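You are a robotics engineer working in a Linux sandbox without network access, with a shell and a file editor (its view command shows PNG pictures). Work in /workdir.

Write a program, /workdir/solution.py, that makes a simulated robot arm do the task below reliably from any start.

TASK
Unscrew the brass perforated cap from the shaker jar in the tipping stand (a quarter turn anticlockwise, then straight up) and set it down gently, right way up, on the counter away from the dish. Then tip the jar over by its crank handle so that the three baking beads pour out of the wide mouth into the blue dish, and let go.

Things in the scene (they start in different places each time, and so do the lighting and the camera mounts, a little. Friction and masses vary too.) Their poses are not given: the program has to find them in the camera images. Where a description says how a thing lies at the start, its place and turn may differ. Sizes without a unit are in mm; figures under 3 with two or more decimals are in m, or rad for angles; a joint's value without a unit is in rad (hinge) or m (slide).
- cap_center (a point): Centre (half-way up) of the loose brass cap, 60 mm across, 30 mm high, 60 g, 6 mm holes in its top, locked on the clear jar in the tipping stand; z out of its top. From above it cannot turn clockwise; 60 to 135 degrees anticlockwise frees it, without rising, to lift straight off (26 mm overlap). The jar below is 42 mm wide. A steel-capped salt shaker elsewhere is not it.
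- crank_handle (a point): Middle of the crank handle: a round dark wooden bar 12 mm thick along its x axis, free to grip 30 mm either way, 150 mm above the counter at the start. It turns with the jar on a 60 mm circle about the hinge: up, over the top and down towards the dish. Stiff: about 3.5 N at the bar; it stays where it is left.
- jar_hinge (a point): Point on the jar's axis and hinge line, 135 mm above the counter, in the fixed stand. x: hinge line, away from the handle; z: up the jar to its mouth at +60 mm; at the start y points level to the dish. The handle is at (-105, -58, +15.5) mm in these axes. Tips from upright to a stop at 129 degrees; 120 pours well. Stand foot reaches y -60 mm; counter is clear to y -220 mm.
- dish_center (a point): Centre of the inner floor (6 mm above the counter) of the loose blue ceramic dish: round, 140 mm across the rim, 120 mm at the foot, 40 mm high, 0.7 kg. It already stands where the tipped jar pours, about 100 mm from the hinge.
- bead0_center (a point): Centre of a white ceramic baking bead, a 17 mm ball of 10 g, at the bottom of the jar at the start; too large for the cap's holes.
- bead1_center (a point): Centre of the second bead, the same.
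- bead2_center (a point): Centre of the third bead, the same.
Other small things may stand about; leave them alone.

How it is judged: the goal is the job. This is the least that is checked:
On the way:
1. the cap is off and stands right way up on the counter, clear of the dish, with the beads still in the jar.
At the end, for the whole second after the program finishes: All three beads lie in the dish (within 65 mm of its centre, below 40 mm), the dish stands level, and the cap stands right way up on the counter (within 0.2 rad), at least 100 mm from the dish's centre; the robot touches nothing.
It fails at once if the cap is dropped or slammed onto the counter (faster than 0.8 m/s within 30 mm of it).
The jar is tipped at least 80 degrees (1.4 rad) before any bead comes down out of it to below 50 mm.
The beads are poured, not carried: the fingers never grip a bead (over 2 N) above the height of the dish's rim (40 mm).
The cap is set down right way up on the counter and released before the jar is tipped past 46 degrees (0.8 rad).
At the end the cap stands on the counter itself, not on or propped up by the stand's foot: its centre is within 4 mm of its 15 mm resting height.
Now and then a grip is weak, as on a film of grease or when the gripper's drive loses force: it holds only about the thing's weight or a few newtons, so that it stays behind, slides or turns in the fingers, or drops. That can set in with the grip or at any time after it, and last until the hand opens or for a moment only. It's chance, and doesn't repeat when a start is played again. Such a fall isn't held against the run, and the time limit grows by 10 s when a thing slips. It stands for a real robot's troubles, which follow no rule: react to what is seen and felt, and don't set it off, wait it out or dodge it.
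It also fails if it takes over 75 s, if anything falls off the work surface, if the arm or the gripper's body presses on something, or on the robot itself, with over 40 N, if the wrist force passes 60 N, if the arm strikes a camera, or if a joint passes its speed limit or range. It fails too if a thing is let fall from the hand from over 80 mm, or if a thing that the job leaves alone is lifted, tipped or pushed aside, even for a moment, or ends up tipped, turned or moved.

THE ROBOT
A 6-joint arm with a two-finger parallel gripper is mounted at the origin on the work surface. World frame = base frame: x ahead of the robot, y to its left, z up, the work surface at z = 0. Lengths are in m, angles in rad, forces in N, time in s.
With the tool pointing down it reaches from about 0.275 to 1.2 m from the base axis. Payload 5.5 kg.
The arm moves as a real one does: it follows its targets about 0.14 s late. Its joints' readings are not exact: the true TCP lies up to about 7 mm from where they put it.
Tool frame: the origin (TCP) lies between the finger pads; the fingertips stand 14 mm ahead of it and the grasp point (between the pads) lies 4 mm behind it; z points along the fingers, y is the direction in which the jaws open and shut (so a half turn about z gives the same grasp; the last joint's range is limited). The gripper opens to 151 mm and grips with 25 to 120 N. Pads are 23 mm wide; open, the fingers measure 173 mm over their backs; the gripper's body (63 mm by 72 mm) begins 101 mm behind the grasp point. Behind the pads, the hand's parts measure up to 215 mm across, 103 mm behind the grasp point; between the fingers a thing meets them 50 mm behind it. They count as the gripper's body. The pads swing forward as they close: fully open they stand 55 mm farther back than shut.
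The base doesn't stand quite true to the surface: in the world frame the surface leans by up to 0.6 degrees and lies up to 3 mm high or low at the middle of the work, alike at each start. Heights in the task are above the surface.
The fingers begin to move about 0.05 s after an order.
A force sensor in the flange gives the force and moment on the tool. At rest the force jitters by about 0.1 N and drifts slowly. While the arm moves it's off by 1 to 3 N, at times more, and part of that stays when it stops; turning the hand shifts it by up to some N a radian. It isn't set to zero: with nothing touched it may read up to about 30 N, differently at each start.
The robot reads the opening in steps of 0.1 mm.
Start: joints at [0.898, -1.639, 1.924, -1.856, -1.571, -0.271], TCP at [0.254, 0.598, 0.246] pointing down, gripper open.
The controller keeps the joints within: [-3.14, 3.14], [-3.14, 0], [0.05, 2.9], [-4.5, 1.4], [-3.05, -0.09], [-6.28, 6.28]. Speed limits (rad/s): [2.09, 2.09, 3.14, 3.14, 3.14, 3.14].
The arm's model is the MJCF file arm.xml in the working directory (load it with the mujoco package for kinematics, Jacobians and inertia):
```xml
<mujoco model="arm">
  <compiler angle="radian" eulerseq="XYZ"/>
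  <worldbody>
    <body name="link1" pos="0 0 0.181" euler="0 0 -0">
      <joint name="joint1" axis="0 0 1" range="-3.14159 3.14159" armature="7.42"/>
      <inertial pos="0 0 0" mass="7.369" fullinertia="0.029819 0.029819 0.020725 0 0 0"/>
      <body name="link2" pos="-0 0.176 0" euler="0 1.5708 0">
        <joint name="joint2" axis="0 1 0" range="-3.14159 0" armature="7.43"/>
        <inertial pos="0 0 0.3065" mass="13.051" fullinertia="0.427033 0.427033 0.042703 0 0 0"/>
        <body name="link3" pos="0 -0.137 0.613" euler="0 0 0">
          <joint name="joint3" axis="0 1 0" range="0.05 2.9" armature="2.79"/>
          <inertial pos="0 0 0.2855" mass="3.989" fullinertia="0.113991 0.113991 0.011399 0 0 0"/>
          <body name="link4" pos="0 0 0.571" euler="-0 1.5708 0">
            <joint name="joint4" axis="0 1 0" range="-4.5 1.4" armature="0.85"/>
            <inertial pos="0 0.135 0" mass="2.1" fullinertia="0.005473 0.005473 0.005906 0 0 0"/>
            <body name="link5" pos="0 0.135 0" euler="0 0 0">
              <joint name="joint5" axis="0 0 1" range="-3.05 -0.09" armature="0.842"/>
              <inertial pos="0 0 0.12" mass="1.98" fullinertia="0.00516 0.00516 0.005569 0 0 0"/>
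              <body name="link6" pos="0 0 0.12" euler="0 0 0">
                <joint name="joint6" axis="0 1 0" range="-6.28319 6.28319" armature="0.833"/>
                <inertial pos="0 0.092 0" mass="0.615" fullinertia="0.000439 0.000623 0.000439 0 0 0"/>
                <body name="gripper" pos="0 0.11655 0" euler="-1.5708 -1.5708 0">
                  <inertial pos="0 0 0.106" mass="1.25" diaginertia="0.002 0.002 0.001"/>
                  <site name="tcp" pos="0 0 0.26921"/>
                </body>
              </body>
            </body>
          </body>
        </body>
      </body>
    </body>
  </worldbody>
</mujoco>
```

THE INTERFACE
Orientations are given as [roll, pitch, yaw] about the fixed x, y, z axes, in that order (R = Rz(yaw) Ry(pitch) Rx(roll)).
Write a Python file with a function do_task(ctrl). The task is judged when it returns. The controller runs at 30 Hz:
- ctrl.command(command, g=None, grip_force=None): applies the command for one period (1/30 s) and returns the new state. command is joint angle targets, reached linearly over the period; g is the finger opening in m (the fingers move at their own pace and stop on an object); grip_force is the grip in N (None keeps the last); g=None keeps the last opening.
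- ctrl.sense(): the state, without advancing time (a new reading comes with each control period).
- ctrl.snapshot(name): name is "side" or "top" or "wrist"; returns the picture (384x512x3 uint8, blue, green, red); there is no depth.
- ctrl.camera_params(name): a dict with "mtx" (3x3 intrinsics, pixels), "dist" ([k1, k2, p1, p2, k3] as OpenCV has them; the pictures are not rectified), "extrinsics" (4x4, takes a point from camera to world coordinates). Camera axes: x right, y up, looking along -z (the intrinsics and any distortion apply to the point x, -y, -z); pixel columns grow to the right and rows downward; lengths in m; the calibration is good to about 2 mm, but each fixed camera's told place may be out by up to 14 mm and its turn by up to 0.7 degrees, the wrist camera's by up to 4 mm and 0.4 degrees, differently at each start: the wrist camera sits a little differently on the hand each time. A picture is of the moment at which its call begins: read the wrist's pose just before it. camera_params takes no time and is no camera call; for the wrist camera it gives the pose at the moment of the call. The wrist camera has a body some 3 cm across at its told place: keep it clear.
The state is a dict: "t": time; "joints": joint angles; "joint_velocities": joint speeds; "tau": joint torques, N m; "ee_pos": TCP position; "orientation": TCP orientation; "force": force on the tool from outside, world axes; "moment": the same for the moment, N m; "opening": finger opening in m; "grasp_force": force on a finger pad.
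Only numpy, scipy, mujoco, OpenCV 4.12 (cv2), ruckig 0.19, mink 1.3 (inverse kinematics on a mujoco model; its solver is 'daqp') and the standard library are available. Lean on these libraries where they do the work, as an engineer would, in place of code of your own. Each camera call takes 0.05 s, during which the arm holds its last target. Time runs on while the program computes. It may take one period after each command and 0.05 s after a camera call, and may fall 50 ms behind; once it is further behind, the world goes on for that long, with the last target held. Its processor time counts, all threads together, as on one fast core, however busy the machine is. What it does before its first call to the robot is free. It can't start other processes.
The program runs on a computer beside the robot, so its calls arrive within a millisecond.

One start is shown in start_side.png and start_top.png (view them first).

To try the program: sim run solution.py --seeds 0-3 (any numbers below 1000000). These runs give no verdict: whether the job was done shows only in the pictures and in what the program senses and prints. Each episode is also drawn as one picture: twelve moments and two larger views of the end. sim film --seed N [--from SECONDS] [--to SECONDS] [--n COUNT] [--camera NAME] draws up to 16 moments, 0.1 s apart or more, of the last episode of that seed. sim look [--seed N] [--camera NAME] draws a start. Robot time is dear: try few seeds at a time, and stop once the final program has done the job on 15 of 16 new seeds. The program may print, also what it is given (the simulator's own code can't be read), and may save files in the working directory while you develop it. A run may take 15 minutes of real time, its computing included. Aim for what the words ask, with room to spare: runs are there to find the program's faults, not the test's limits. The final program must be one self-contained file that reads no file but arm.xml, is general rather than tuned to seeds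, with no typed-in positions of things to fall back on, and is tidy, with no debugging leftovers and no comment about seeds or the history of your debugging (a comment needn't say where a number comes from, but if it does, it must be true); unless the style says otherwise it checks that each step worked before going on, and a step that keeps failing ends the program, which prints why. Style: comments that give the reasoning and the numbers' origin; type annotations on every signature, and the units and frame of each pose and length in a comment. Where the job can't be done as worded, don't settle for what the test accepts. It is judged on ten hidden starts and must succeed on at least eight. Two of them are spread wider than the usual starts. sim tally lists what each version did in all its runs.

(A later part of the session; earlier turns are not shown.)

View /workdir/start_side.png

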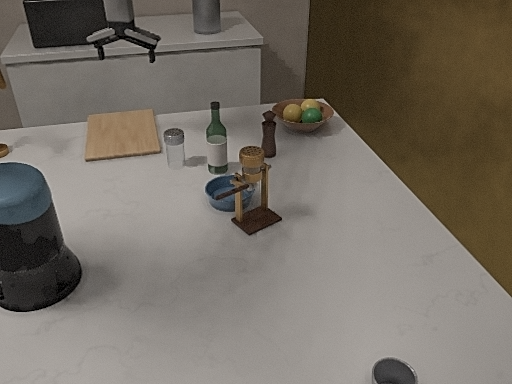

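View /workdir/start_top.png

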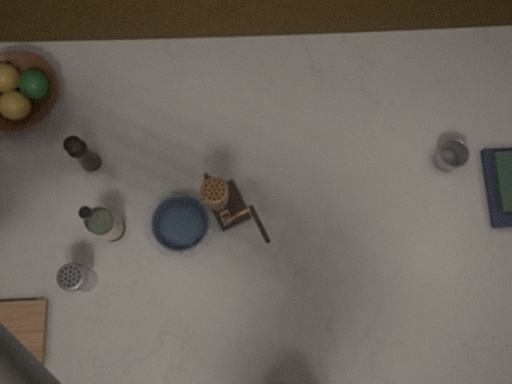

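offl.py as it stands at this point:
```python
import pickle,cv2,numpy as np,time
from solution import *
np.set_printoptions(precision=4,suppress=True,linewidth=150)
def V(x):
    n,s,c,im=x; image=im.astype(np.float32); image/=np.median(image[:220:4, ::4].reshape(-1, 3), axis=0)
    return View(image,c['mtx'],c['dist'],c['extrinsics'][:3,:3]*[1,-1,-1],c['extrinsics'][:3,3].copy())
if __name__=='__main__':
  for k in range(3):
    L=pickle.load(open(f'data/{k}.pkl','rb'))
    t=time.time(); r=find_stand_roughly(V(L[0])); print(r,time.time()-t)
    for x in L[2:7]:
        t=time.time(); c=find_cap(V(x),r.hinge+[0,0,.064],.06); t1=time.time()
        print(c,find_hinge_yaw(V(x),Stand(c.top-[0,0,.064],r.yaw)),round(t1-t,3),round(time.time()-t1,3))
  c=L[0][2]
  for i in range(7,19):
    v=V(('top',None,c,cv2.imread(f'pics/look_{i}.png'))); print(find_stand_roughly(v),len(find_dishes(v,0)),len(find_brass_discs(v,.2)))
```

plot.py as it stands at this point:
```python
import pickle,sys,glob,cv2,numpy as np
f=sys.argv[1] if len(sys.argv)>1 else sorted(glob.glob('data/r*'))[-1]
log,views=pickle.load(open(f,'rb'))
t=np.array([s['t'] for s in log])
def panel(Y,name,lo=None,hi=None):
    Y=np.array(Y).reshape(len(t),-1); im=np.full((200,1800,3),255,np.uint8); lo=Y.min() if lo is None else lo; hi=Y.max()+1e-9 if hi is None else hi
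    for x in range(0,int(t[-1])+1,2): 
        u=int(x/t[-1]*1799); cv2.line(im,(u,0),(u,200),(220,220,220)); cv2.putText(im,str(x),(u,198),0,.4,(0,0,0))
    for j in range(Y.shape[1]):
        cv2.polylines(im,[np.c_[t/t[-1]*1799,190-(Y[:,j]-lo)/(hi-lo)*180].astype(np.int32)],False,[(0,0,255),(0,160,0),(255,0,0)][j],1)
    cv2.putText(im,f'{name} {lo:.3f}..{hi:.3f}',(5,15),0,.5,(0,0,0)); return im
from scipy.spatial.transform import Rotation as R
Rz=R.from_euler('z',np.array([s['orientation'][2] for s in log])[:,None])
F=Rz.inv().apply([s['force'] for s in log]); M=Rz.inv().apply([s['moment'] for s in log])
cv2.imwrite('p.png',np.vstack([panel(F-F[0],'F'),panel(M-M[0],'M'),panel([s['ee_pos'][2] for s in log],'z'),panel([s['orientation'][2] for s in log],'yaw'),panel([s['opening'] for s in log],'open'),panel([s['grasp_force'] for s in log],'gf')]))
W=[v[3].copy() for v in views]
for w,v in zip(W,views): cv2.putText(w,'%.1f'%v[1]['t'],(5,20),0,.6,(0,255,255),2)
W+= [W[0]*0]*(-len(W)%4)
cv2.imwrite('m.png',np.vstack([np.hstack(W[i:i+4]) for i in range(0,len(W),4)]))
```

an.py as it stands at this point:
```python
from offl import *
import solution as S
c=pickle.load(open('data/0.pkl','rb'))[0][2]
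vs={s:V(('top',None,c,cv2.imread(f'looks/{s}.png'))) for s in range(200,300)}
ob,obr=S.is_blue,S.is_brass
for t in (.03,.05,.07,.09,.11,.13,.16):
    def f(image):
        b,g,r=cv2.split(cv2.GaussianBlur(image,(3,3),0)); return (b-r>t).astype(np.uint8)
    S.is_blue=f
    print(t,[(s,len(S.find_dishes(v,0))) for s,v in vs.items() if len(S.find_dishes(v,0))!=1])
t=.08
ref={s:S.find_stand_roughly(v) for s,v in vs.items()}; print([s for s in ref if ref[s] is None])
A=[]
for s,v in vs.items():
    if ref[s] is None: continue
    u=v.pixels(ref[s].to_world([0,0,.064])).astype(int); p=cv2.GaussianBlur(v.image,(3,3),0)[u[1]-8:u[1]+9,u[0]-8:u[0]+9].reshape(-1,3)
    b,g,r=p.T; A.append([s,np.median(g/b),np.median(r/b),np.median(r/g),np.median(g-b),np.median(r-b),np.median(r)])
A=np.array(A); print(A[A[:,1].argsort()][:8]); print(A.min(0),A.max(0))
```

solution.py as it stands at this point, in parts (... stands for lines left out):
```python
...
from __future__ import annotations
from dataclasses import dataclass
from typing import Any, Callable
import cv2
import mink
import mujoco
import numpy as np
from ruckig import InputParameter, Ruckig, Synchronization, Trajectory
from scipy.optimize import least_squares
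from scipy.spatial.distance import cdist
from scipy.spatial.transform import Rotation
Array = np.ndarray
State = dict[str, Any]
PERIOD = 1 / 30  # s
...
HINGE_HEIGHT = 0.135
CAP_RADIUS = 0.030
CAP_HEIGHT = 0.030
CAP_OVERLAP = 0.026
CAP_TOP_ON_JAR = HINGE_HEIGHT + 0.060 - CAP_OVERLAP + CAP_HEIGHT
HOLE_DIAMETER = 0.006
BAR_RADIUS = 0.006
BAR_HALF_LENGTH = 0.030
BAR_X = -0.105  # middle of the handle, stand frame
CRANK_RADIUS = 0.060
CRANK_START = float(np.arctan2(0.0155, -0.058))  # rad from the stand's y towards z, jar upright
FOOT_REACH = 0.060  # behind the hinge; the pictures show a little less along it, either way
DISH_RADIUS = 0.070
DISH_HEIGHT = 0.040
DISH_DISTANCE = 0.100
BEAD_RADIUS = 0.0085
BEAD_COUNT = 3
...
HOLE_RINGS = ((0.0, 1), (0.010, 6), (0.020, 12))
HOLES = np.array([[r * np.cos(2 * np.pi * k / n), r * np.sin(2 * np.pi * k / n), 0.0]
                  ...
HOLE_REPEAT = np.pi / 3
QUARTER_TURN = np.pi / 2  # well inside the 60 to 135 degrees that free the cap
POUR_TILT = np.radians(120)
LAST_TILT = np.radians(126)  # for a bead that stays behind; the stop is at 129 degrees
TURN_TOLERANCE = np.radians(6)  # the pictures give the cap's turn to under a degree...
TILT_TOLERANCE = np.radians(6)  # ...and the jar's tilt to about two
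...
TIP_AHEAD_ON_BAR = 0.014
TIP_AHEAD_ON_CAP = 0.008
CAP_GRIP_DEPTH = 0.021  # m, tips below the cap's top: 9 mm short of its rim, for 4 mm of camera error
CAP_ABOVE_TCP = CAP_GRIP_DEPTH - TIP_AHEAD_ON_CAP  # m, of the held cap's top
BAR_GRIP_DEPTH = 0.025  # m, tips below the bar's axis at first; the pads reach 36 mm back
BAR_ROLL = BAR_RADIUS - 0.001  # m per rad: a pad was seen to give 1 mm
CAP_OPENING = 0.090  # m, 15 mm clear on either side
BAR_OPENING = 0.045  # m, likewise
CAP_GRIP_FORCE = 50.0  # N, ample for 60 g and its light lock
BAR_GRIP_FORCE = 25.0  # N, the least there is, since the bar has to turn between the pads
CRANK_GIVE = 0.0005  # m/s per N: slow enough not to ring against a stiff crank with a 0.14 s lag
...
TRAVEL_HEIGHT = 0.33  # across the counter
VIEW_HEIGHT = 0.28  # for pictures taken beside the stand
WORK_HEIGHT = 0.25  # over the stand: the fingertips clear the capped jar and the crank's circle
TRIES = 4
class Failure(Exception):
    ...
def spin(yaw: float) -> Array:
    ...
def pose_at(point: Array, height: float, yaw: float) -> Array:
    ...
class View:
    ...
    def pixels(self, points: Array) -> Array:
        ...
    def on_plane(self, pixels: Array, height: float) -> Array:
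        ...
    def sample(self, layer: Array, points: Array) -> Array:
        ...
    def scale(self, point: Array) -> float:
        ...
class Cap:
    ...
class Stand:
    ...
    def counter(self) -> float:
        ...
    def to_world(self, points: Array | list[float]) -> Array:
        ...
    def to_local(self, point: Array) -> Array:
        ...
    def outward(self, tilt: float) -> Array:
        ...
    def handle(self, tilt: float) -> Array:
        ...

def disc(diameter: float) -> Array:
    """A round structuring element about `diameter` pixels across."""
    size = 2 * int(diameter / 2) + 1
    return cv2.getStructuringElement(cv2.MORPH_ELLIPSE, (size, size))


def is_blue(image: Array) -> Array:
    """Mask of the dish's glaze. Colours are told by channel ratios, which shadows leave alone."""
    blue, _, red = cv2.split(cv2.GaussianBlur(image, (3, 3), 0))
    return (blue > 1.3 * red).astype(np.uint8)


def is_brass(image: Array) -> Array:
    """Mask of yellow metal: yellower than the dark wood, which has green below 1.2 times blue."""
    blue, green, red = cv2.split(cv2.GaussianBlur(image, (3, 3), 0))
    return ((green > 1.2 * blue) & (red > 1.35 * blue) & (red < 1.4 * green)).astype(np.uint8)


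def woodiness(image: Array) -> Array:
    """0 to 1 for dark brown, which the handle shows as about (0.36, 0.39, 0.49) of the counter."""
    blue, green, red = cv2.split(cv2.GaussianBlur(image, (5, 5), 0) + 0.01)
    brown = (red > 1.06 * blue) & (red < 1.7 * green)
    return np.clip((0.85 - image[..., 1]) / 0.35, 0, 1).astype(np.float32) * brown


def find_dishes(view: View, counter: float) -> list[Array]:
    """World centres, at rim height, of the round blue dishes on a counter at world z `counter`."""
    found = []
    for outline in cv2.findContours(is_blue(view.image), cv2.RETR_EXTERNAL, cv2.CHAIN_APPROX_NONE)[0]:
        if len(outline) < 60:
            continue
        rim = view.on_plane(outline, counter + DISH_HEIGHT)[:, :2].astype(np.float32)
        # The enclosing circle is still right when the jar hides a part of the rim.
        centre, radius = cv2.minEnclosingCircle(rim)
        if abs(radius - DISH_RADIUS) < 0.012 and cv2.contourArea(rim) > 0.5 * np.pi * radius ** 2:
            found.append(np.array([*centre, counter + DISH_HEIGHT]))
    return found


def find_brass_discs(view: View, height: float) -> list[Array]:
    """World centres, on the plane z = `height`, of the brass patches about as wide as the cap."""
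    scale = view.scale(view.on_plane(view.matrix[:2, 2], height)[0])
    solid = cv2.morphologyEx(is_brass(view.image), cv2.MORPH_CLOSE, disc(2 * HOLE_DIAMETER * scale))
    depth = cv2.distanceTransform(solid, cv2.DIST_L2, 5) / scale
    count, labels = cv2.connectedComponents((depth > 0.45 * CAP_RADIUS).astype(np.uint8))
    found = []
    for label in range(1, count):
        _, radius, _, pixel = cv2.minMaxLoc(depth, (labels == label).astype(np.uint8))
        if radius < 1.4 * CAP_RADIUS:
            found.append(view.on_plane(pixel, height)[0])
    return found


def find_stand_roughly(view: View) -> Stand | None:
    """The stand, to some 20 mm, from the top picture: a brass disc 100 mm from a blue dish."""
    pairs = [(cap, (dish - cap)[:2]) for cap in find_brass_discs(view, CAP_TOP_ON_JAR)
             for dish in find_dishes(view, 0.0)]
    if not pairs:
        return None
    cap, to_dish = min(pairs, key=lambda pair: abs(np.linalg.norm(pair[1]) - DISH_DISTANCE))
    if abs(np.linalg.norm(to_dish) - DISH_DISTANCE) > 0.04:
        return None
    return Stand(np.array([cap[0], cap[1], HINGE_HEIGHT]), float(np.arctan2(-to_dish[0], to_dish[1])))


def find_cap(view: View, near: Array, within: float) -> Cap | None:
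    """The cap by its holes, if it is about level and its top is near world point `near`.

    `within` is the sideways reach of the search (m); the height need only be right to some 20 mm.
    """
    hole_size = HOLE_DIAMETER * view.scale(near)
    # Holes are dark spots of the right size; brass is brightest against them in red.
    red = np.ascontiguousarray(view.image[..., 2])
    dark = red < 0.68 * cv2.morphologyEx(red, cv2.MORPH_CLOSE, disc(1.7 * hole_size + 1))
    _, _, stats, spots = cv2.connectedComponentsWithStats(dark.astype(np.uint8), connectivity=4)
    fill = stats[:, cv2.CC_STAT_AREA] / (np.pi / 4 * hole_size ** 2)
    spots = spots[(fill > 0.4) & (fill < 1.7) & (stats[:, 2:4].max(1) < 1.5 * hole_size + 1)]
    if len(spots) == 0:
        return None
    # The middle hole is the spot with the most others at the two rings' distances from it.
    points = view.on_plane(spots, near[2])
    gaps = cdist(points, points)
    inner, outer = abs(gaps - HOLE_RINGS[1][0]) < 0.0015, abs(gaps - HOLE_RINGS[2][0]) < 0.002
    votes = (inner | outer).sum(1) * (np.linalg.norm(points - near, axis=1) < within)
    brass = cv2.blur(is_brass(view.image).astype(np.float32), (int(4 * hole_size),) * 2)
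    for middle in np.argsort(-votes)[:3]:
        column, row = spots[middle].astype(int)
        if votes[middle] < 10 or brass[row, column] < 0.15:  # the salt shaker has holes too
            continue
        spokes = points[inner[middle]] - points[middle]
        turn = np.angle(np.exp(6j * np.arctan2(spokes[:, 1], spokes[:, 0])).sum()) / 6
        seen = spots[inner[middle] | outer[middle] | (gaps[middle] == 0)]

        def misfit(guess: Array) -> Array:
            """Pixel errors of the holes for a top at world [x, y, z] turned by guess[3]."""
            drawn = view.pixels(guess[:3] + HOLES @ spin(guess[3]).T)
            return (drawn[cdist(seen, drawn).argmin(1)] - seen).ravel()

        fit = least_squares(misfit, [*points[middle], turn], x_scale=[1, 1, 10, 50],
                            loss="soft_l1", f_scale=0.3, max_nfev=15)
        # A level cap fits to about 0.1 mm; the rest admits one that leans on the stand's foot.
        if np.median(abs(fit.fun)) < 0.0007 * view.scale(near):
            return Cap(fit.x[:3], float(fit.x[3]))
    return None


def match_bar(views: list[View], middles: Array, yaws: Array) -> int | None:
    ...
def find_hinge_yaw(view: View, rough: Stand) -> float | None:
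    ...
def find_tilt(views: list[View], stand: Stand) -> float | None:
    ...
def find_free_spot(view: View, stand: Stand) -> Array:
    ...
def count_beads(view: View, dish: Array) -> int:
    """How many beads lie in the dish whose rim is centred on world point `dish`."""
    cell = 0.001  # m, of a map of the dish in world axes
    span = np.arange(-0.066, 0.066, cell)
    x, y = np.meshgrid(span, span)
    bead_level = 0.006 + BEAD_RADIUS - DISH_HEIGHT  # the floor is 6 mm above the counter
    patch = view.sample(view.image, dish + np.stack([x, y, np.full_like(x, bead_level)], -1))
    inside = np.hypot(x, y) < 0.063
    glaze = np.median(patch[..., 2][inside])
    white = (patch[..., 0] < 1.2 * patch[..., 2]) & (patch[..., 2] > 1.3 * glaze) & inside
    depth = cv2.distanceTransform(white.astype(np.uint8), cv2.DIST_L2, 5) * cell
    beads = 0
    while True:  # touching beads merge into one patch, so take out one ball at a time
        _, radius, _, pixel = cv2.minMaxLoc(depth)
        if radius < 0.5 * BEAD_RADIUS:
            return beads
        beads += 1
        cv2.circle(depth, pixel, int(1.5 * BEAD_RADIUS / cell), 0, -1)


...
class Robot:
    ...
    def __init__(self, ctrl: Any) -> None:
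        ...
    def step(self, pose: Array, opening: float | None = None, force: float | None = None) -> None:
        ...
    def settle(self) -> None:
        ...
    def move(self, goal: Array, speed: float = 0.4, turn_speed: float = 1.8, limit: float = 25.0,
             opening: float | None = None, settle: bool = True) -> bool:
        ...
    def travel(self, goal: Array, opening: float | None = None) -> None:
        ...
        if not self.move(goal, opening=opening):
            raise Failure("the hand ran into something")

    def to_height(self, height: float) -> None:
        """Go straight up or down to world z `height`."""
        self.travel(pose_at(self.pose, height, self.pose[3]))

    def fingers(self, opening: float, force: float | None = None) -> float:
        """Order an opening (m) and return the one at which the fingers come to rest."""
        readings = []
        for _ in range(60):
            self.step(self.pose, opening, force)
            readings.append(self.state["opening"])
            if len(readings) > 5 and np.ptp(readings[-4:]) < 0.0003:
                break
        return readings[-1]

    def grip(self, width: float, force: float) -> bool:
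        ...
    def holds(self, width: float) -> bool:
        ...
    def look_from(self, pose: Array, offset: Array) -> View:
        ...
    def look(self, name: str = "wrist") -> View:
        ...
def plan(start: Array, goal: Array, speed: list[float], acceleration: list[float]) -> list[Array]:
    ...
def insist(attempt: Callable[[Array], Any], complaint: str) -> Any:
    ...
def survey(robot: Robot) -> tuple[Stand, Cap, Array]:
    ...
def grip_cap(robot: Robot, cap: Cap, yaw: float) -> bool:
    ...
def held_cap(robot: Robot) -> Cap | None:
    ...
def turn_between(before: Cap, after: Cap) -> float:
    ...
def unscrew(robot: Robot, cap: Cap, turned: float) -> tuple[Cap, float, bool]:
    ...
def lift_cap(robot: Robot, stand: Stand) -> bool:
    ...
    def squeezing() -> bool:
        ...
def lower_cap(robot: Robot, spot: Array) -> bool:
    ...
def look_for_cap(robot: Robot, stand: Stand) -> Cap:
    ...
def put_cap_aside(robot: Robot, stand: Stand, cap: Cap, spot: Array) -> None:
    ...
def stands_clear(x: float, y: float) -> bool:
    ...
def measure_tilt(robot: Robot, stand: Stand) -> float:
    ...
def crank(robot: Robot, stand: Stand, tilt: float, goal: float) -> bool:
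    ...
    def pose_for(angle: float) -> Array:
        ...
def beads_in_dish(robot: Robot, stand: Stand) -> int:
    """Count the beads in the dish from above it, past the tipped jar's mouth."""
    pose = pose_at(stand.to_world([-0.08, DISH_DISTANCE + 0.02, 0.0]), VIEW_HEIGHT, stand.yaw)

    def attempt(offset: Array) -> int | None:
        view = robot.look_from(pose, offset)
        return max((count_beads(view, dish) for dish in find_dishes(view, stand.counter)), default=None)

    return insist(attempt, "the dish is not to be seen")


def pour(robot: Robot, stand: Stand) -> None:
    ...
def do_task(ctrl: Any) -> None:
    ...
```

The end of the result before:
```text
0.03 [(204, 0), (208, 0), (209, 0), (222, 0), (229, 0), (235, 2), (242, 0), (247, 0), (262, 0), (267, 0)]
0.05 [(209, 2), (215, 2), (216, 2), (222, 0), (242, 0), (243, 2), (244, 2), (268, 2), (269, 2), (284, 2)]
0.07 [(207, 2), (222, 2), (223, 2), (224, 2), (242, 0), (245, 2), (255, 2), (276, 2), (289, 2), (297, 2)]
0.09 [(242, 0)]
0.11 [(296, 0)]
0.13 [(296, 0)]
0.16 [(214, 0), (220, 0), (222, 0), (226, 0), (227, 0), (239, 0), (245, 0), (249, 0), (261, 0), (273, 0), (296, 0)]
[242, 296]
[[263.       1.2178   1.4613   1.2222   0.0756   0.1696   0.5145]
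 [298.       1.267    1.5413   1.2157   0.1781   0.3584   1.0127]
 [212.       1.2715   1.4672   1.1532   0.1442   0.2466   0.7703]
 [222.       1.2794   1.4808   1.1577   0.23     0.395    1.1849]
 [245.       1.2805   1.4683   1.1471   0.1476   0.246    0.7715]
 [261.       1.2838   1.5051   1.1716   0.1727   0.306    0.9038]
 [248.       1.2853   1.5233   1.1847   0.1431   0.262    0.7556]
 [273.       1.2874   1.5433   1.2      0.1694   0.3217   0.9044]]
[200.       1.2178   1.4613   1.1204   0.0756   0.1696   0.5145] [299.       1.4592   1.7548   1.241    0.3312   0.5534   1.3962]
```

```bash
cd /workdir; python -c "
import cv2,numpy as np
cv2.imwrite('m.png',np.vstack([np.hstack([cv2.resize(cv2.imread(f'looks/{s}.png'),None,fx=1.5,fy=1.5) for s in r]) for r in ((242,296),(263,222))]))"
```

View /workdir/m.png

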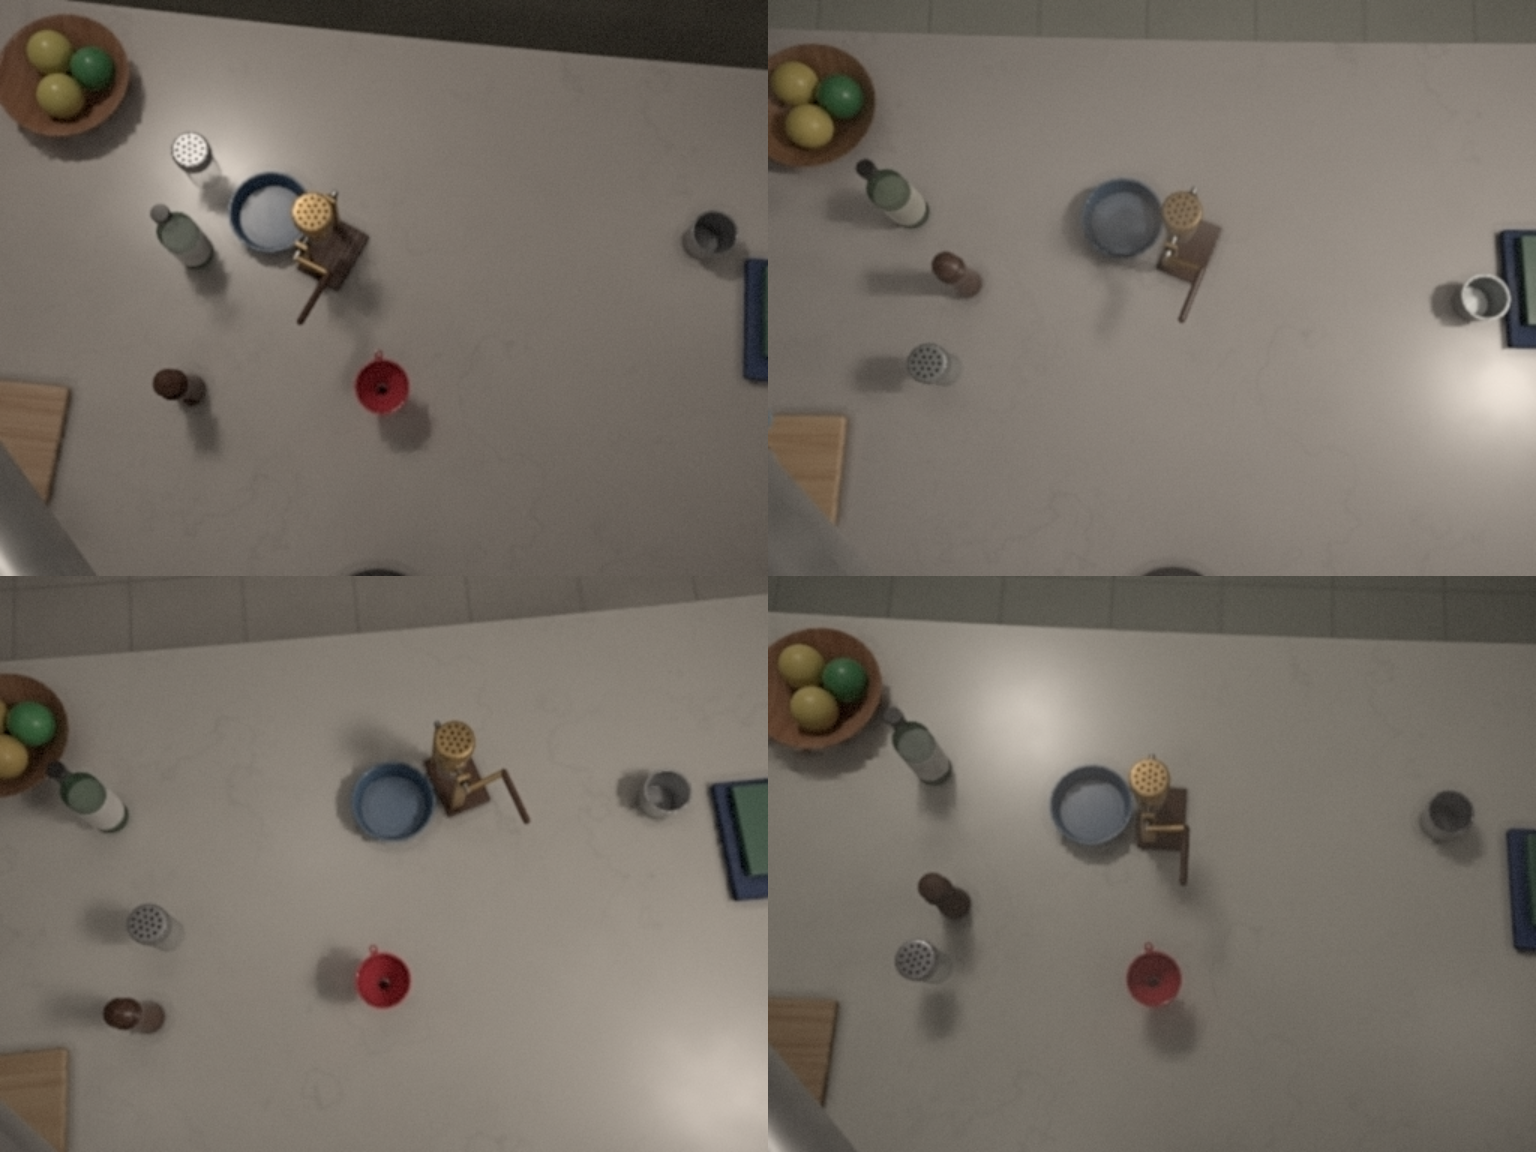

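```bash
cd /workdir; python - <<'E'
s=open('solution.py').read()
def rep(a,b):
    global s
    assert s.count(a)==1,(s.count(a),a); s=s.replace(a,b)
def between(a,b,new):
    global s
    i,j=s.index(a),s.index(b); s=s[:i]+new+s[j:]
between("def is_blue","def woodiness",'''def blueness(image: Array) -> Array:
    """Blue less red: 0 on the counter, and unchanged on the dish by glare, which adds white."""
    blue, _, red = cv2.split(cv2.GaussianBlur(image, (3, 3), 0))
    return blue - red


def is_brass(image: Array, strictness: float) -> Array:
    """Mask of yellow metal. A `strictness` of 1 leaves out the dark wood; haze calls for less."""
    blue, green, red = cv2.split(cv2.GaussianBlur(image, (3, 3), 0))
    yellow = (green > (1 + 0.2 * strictness) * blue) & (red > (1 + 0.35 * strictness) * blue)
    return (yellow & (red < 1.4 * green)).astype(np.uint8)


''')
between("def find_dishes","def find_cap",'''def find_dishes(view: View, counter: float) -> list[Array]:
    """World centres, at rim height, of the round blue dishes on a counter at world z `counter`."""
    blue = blueness(view.image)
    found: list[Array] = []
    for level in (0.13, 0.10, 0.075, 0.055):  # no one level suits every light; the shape decides
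        outlines, _ = cv2.findContours((blue > level).astype(np.uint8), cv2.RETR_EXTERNAL,
                                       cv2.CHAIN_APPROX_NONE)
        for outline in (outline for outline in outlines if len(outline) > 60):
            rim = view.on_plane(outline, counter + DISH_HEIGHT)[:, :2].astype(np.float32)
            # The enclosing circle is still right when the jar hides a part of the rim.
            centre, radius = cv2.minEnclosingCircle(rim)
            dish = np.array([*centre, counter + DISH_HEIGHT])
            if (abs(radius - DISH_RADIUS) < 0.012 and cv2.contourArea(rim) > 0.5 * np.pi * radius ** 2
                    and all(np.linalg.norm(dish - other) > DISH_RADIUS for other in found)):
                found.append(dish)
    return found


def find_brass_discs(view: View, height: float, strictness: float) -> list[Array]:
    """World centres, on the plane z = `height`, of the brass patches about as wide as the cap."""
    scale = view.scale(view.on_plane(view.matrix[:2, 2], height)[0])
    solid = cv2.morphologyEx(is_brass(view.image, strictness), cv2.MORPH_CLOSE,
                             disc(2 * HOLE_DIAMETER * scale))
    depth = cv2.distanceTransform(solid, cv2.DIST_L2, 5) / scale
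    count, labels = cv2.connectedComponents((depth > 0.6 * CAP_RADIUS).astype(np.uint8))
    found = []
    for label in range(1, count):
        _, radius, _, pixel = cv2.minMaxLoc(depth, (labels == label).astype(np.uint8))
        if radius < 1.4 * CAP_RADIUS:
            found.append(view.on_plane(pixel, height)[0])
    return found


def find_stand_roughly(view: View) -> Stand | None:
    """The stand, to some 20 mm, from the top picture: a brass disc 100 mm from a blue dish."""
    dishes = find_dishes(view, 0.0)
    for strictness in (1.0, 0.8, 0.6, 0.4):
        pairs = [(cap, (dish - cap)[:2]) for cap in find_brass_discs(view, CAP_TOP_ON_JAR, strictness)
                 for dish in dishes]
        errors = [abs(np.linalg.norm(to_dish) - DISH_DISTANCE) for _, to_dish in pairs]
        if pairs and min(errors) < 0.04:
            cap, to_dish = pairs[int(np.argmin(errors))]
            return Stand(np.r_[cap[:2], HINGE_HEIGHT], float(np.arctan2(-to_dish[0], to_dish[1])))
    return None


''')
rep("cv2.blur(is_brass(view.image).astype","cv2.blur(is_brass(view.image, 0.5).astype")
rep('''    glaze = np.median(patch[..., 2][inside])
    white = (patch[..., 0] < 1.2 * patch[..., 2]) & (patch[..., 2] > 1.3 * glaze) & inside
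''','''    # Beads are less blue than the glaze and, unlike its shaded parts, no darker.
    blue, red = blueness(patch), patch[..., 2]
    white = inside & (blue < 0.5 * np.median(blue[inside])) & (red > 0.9 * np.median(red[inside]))
''')
rep('''    dark = red < 0.68 * cv2''','''    dark = red < 0.7 * cv2''')
rep('''    def fingers(self, opening: float, force: float | None = None) -> float:
        """Order an opening (m) and return the one at which the fingers come to rest."""''','''    def fingers(self, opening: float, force: float | None = None) -> None:
        """Order an opening (m) and wait for the fingers to come to rest."""''')
rep('''                break
        return readings[-1]
''','''                return
''')
open('solution.py','w').write(s)
E
cat > an.py <<'E'
from offl import *
import glob
c=pickle.load(open('data/0.pkl','rb'))[0][2]
T=[]
for s in range(200,300):
    im=cv2.imread(f'looks/{s}.png'); v=V(('top',None,c,im)); r=find_stand_roughly(v)
    if r is None: print(s,'NONE',find_dishes(v,0))
    else:
        for p in (r.to_world([0,0,.064]),r.handle(0)): cv2.circle(im,tuple(v.pixels(p).astype(int).tolist()),3,(0,255,0),-1)
    T.append(im[85:255,170:370])
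cv2.imwrite('m.png',np.vstack([np.hstack(T[i:i+10]) for i in range(0,100,10)]))
for f in sorted(glob.glob('data/r*')):
    log,views=pickle.load(open(f,'rb'))
    print([[count_beads(V(views[i]),d) for d in find_dishes(V(views[i]),0)] for i in (1,-1)])
E
python an.py; cat solution.py wrap.txt > dev.py; for s in 296 242 222; do sim run dev.py --seeds $s & done; wait
```

View /workdir/m.png

```text
[[0], [3]]
[[0], [3, 0]]
[[0], [3]]
[[0], [3, 1]]
[[0], [3]]
[[0], [3, 0]]
[[0], [3]]
[[0], [3]]
[[0], [0]]
seed 296: ran (40.45 s)
  peaks (forces smoothed over 0.04 s; joint_speed as a share of its limit): {'wrist_N': 11.37, 'joint_speed': 0.63}
  printed:
    The jar is tipped to 120 degrees and the beads are in the dish.
    data/r1799222387_2463.pkl
seed 242: ran (40.38 s)
  peaks (forces smoothed over 0.04 s; joint_speed as a share of its limit): {'wrist_N': 10.57, 'joint_speed': 0.67}
  printed:
    The jar is tipped to 120 degrees and the beads are in the dish.
    data/r1799222387_3046.pkl
seed 222: ran (40.82 s)
  peaks (forces smoothed over 0.04 s; joint_speed as a share of its limit): {'wrist_N': 8.67, 'joint_speed': 0.6}
  printed:
    The jar is tipped to 119 degrees and the beads are in the dish.
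    data/r1799222387_909.pkl
seed 242 drawn, picture: /workdir/pics/film_16_242.png
1 run
seed 296 drawn, picture: /workdir/pics/film_14_296.png
1 run
seed 222 drawn, picture: /workdir/pics/film_15_222.png
1 run
```

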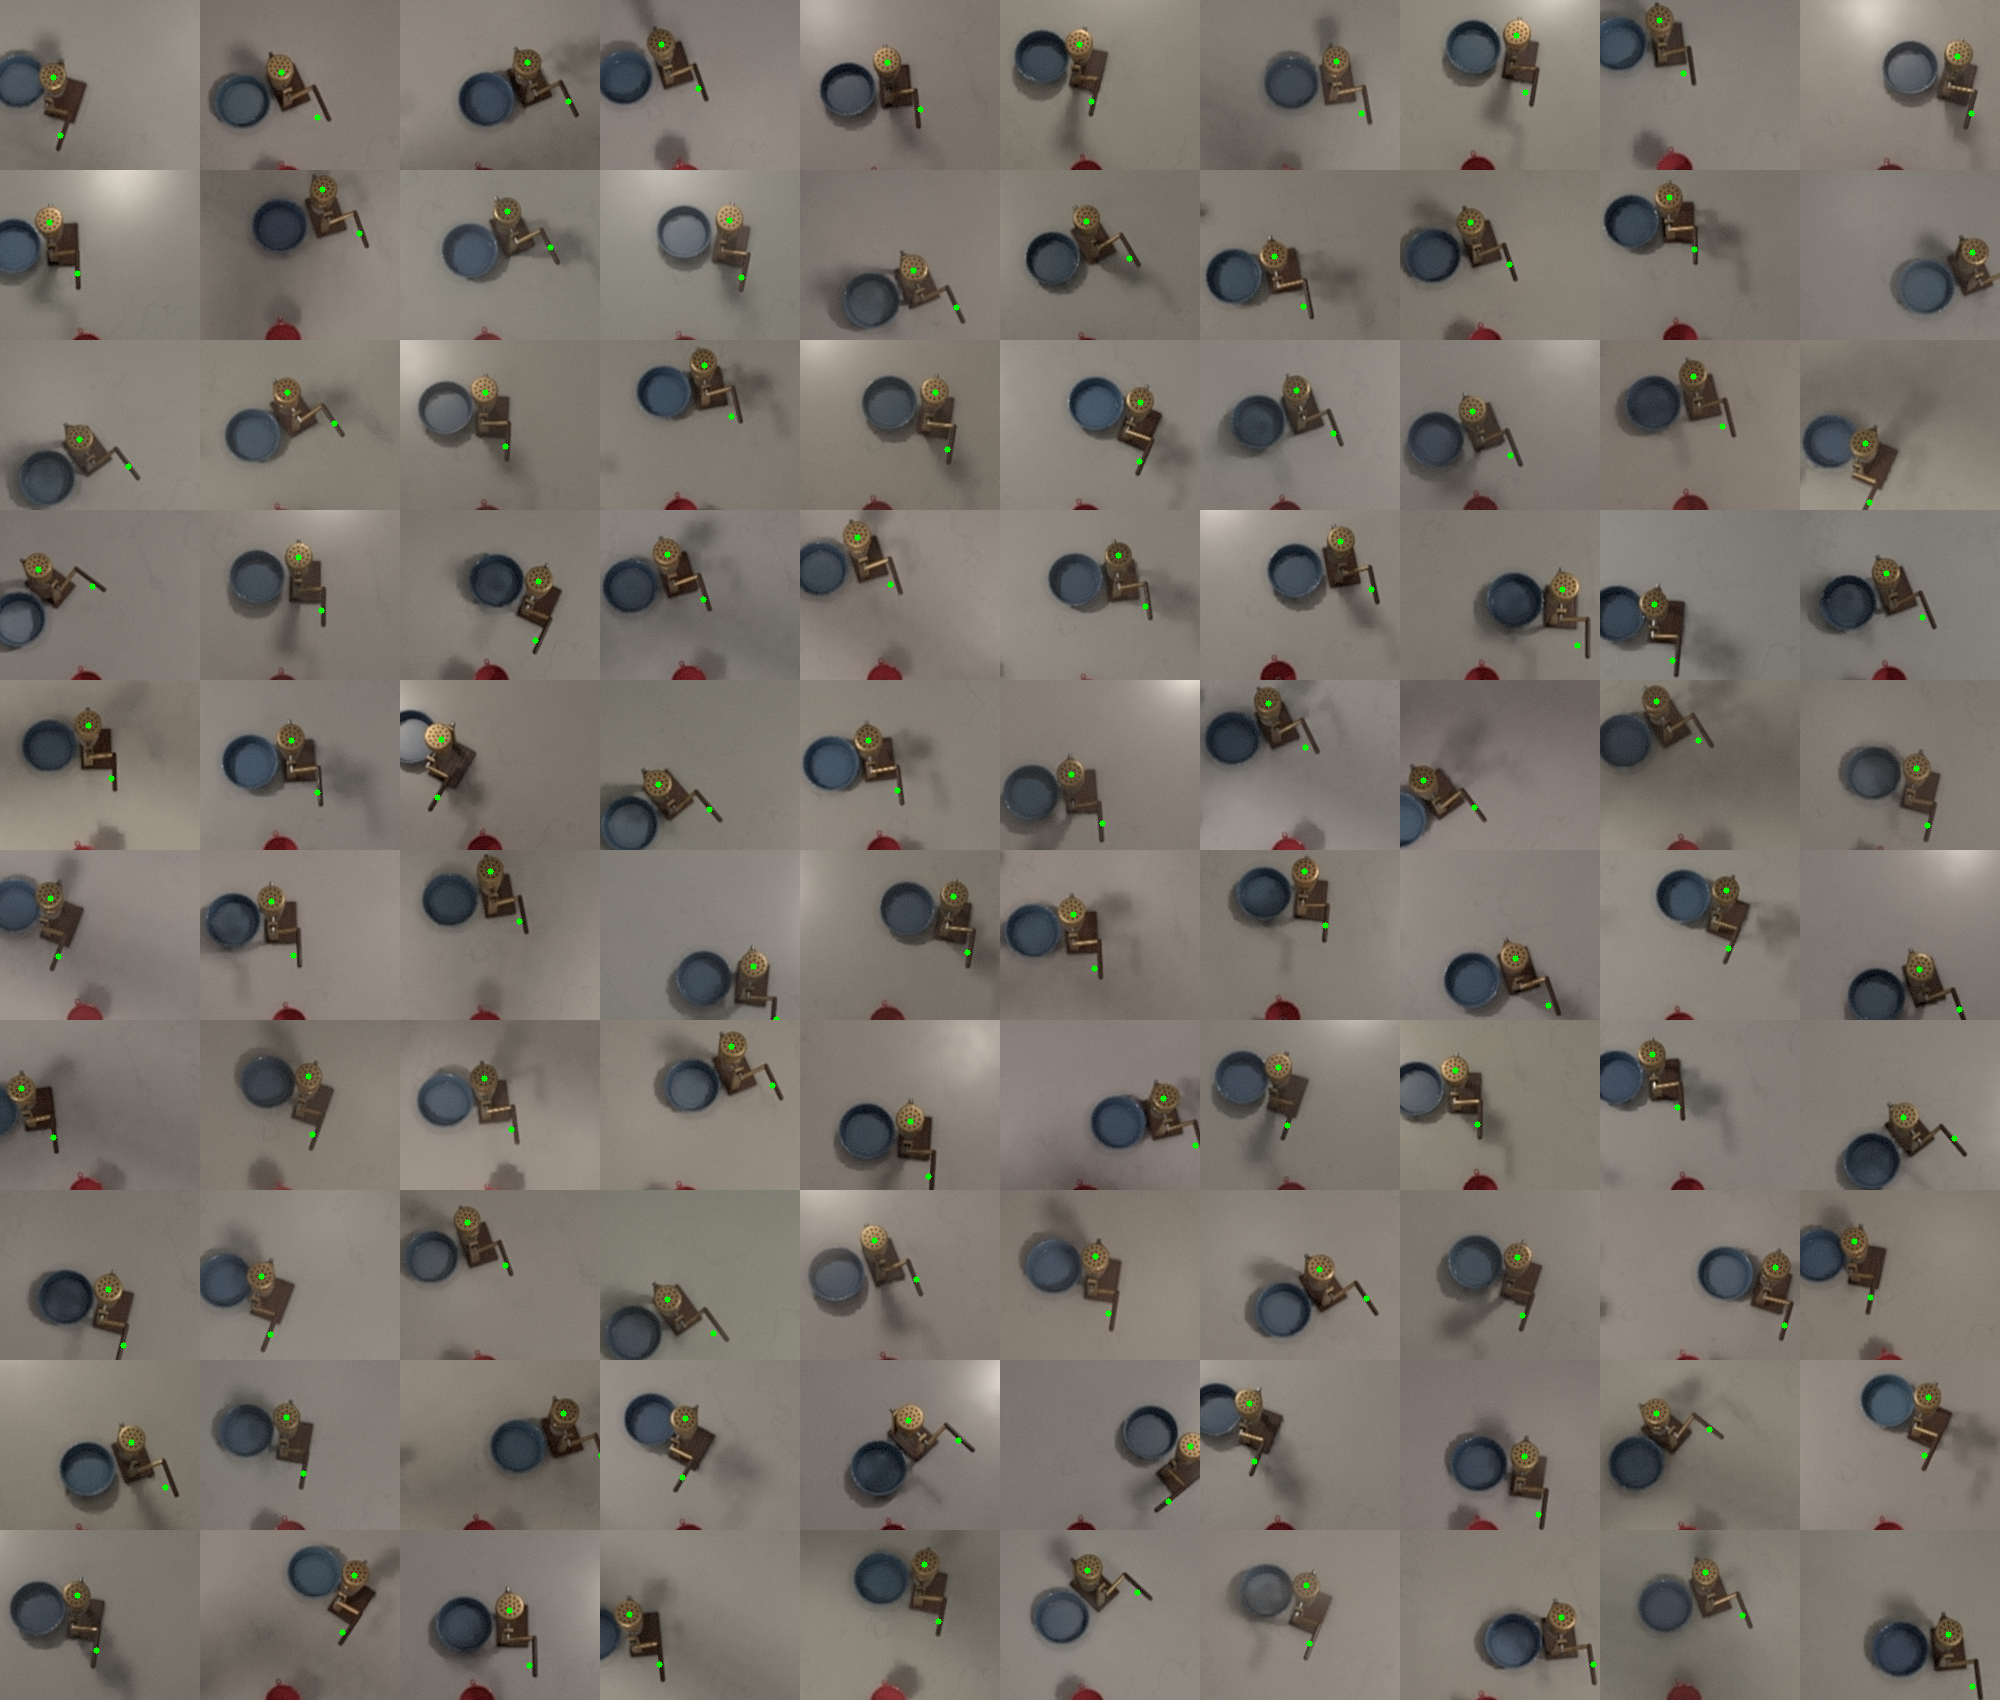

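```bash
cd /workdir; python - <<'E'
s=open('solution.py').read()
a='''        return max((count_beads(view, dish) for dish in find_dishes(view, stand.counter)), default=None)
'''
assert a in s
s=s.replace(a,'''        return next((count_beads(view, dish) for dish in find_dishes(view, stand.counter)
                     if np.linalg.norm((dish - expected)[:2]) < DISH_RADIUS), None)
''')
s=s.replace('''    pose = pose_at(stand.to_world([-0.08, DISH_DISTANCE + 0.02, 0.0]), VIEW_HEIGHT, stand.yaw)
''','''    expected = stand.to_world([0.0, DISH_DISTANCE, 0.0])
    pose = pose_at(stand.to_world([-0.08, DISH_DISTANCE + 0.02, 0.0]), VIEW_HEIGHT, stand.yaw)
''')
open('solution.py','w').write(s)
E
(cat solution.py; sed "s/elif st\['t'\]-S\['t'\]<.6 or/elif st['t']-S['t']<1.5 or/" inject.txt; cat <<'E'
FAULTS=[('lift',.0594),('bar2',.025)]
_sc=stands_clear; _n=[]
def stands_clear(x,y):
    _n.append(1); print('cap at',x,y); return len(_n)>1 and _sc(x,y)
E
) > inj3.py; sim run inj3.py --seeds 9; python plot.py
```

View /workdir/p.png

```text
seed 9: ran (68.57 s)
  peaks (forces smoothed over 0.04 s; joint_speed as a share of its limit): {'wrist_N': 8.58, 'joint_speed': 0.6}
  printed:
    FAULT lift 14.3833
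    The grip on the cap failed; looking where the cap is.
    cap at 0.0003517769578678022 -0.16132980473306974
    cap at -0.0002537639994565394 -0.16369615647930702
    FAULT bar2 50.7833
    The handle slipped from the fingers; gripping it again.
    The jar is tipped to 118 degrees and the beads are in the dish.
    data/r1799222458_3634.pkl
seed 9 drawn, picture: /workdir/pics/film_17_9.png
1 run
```

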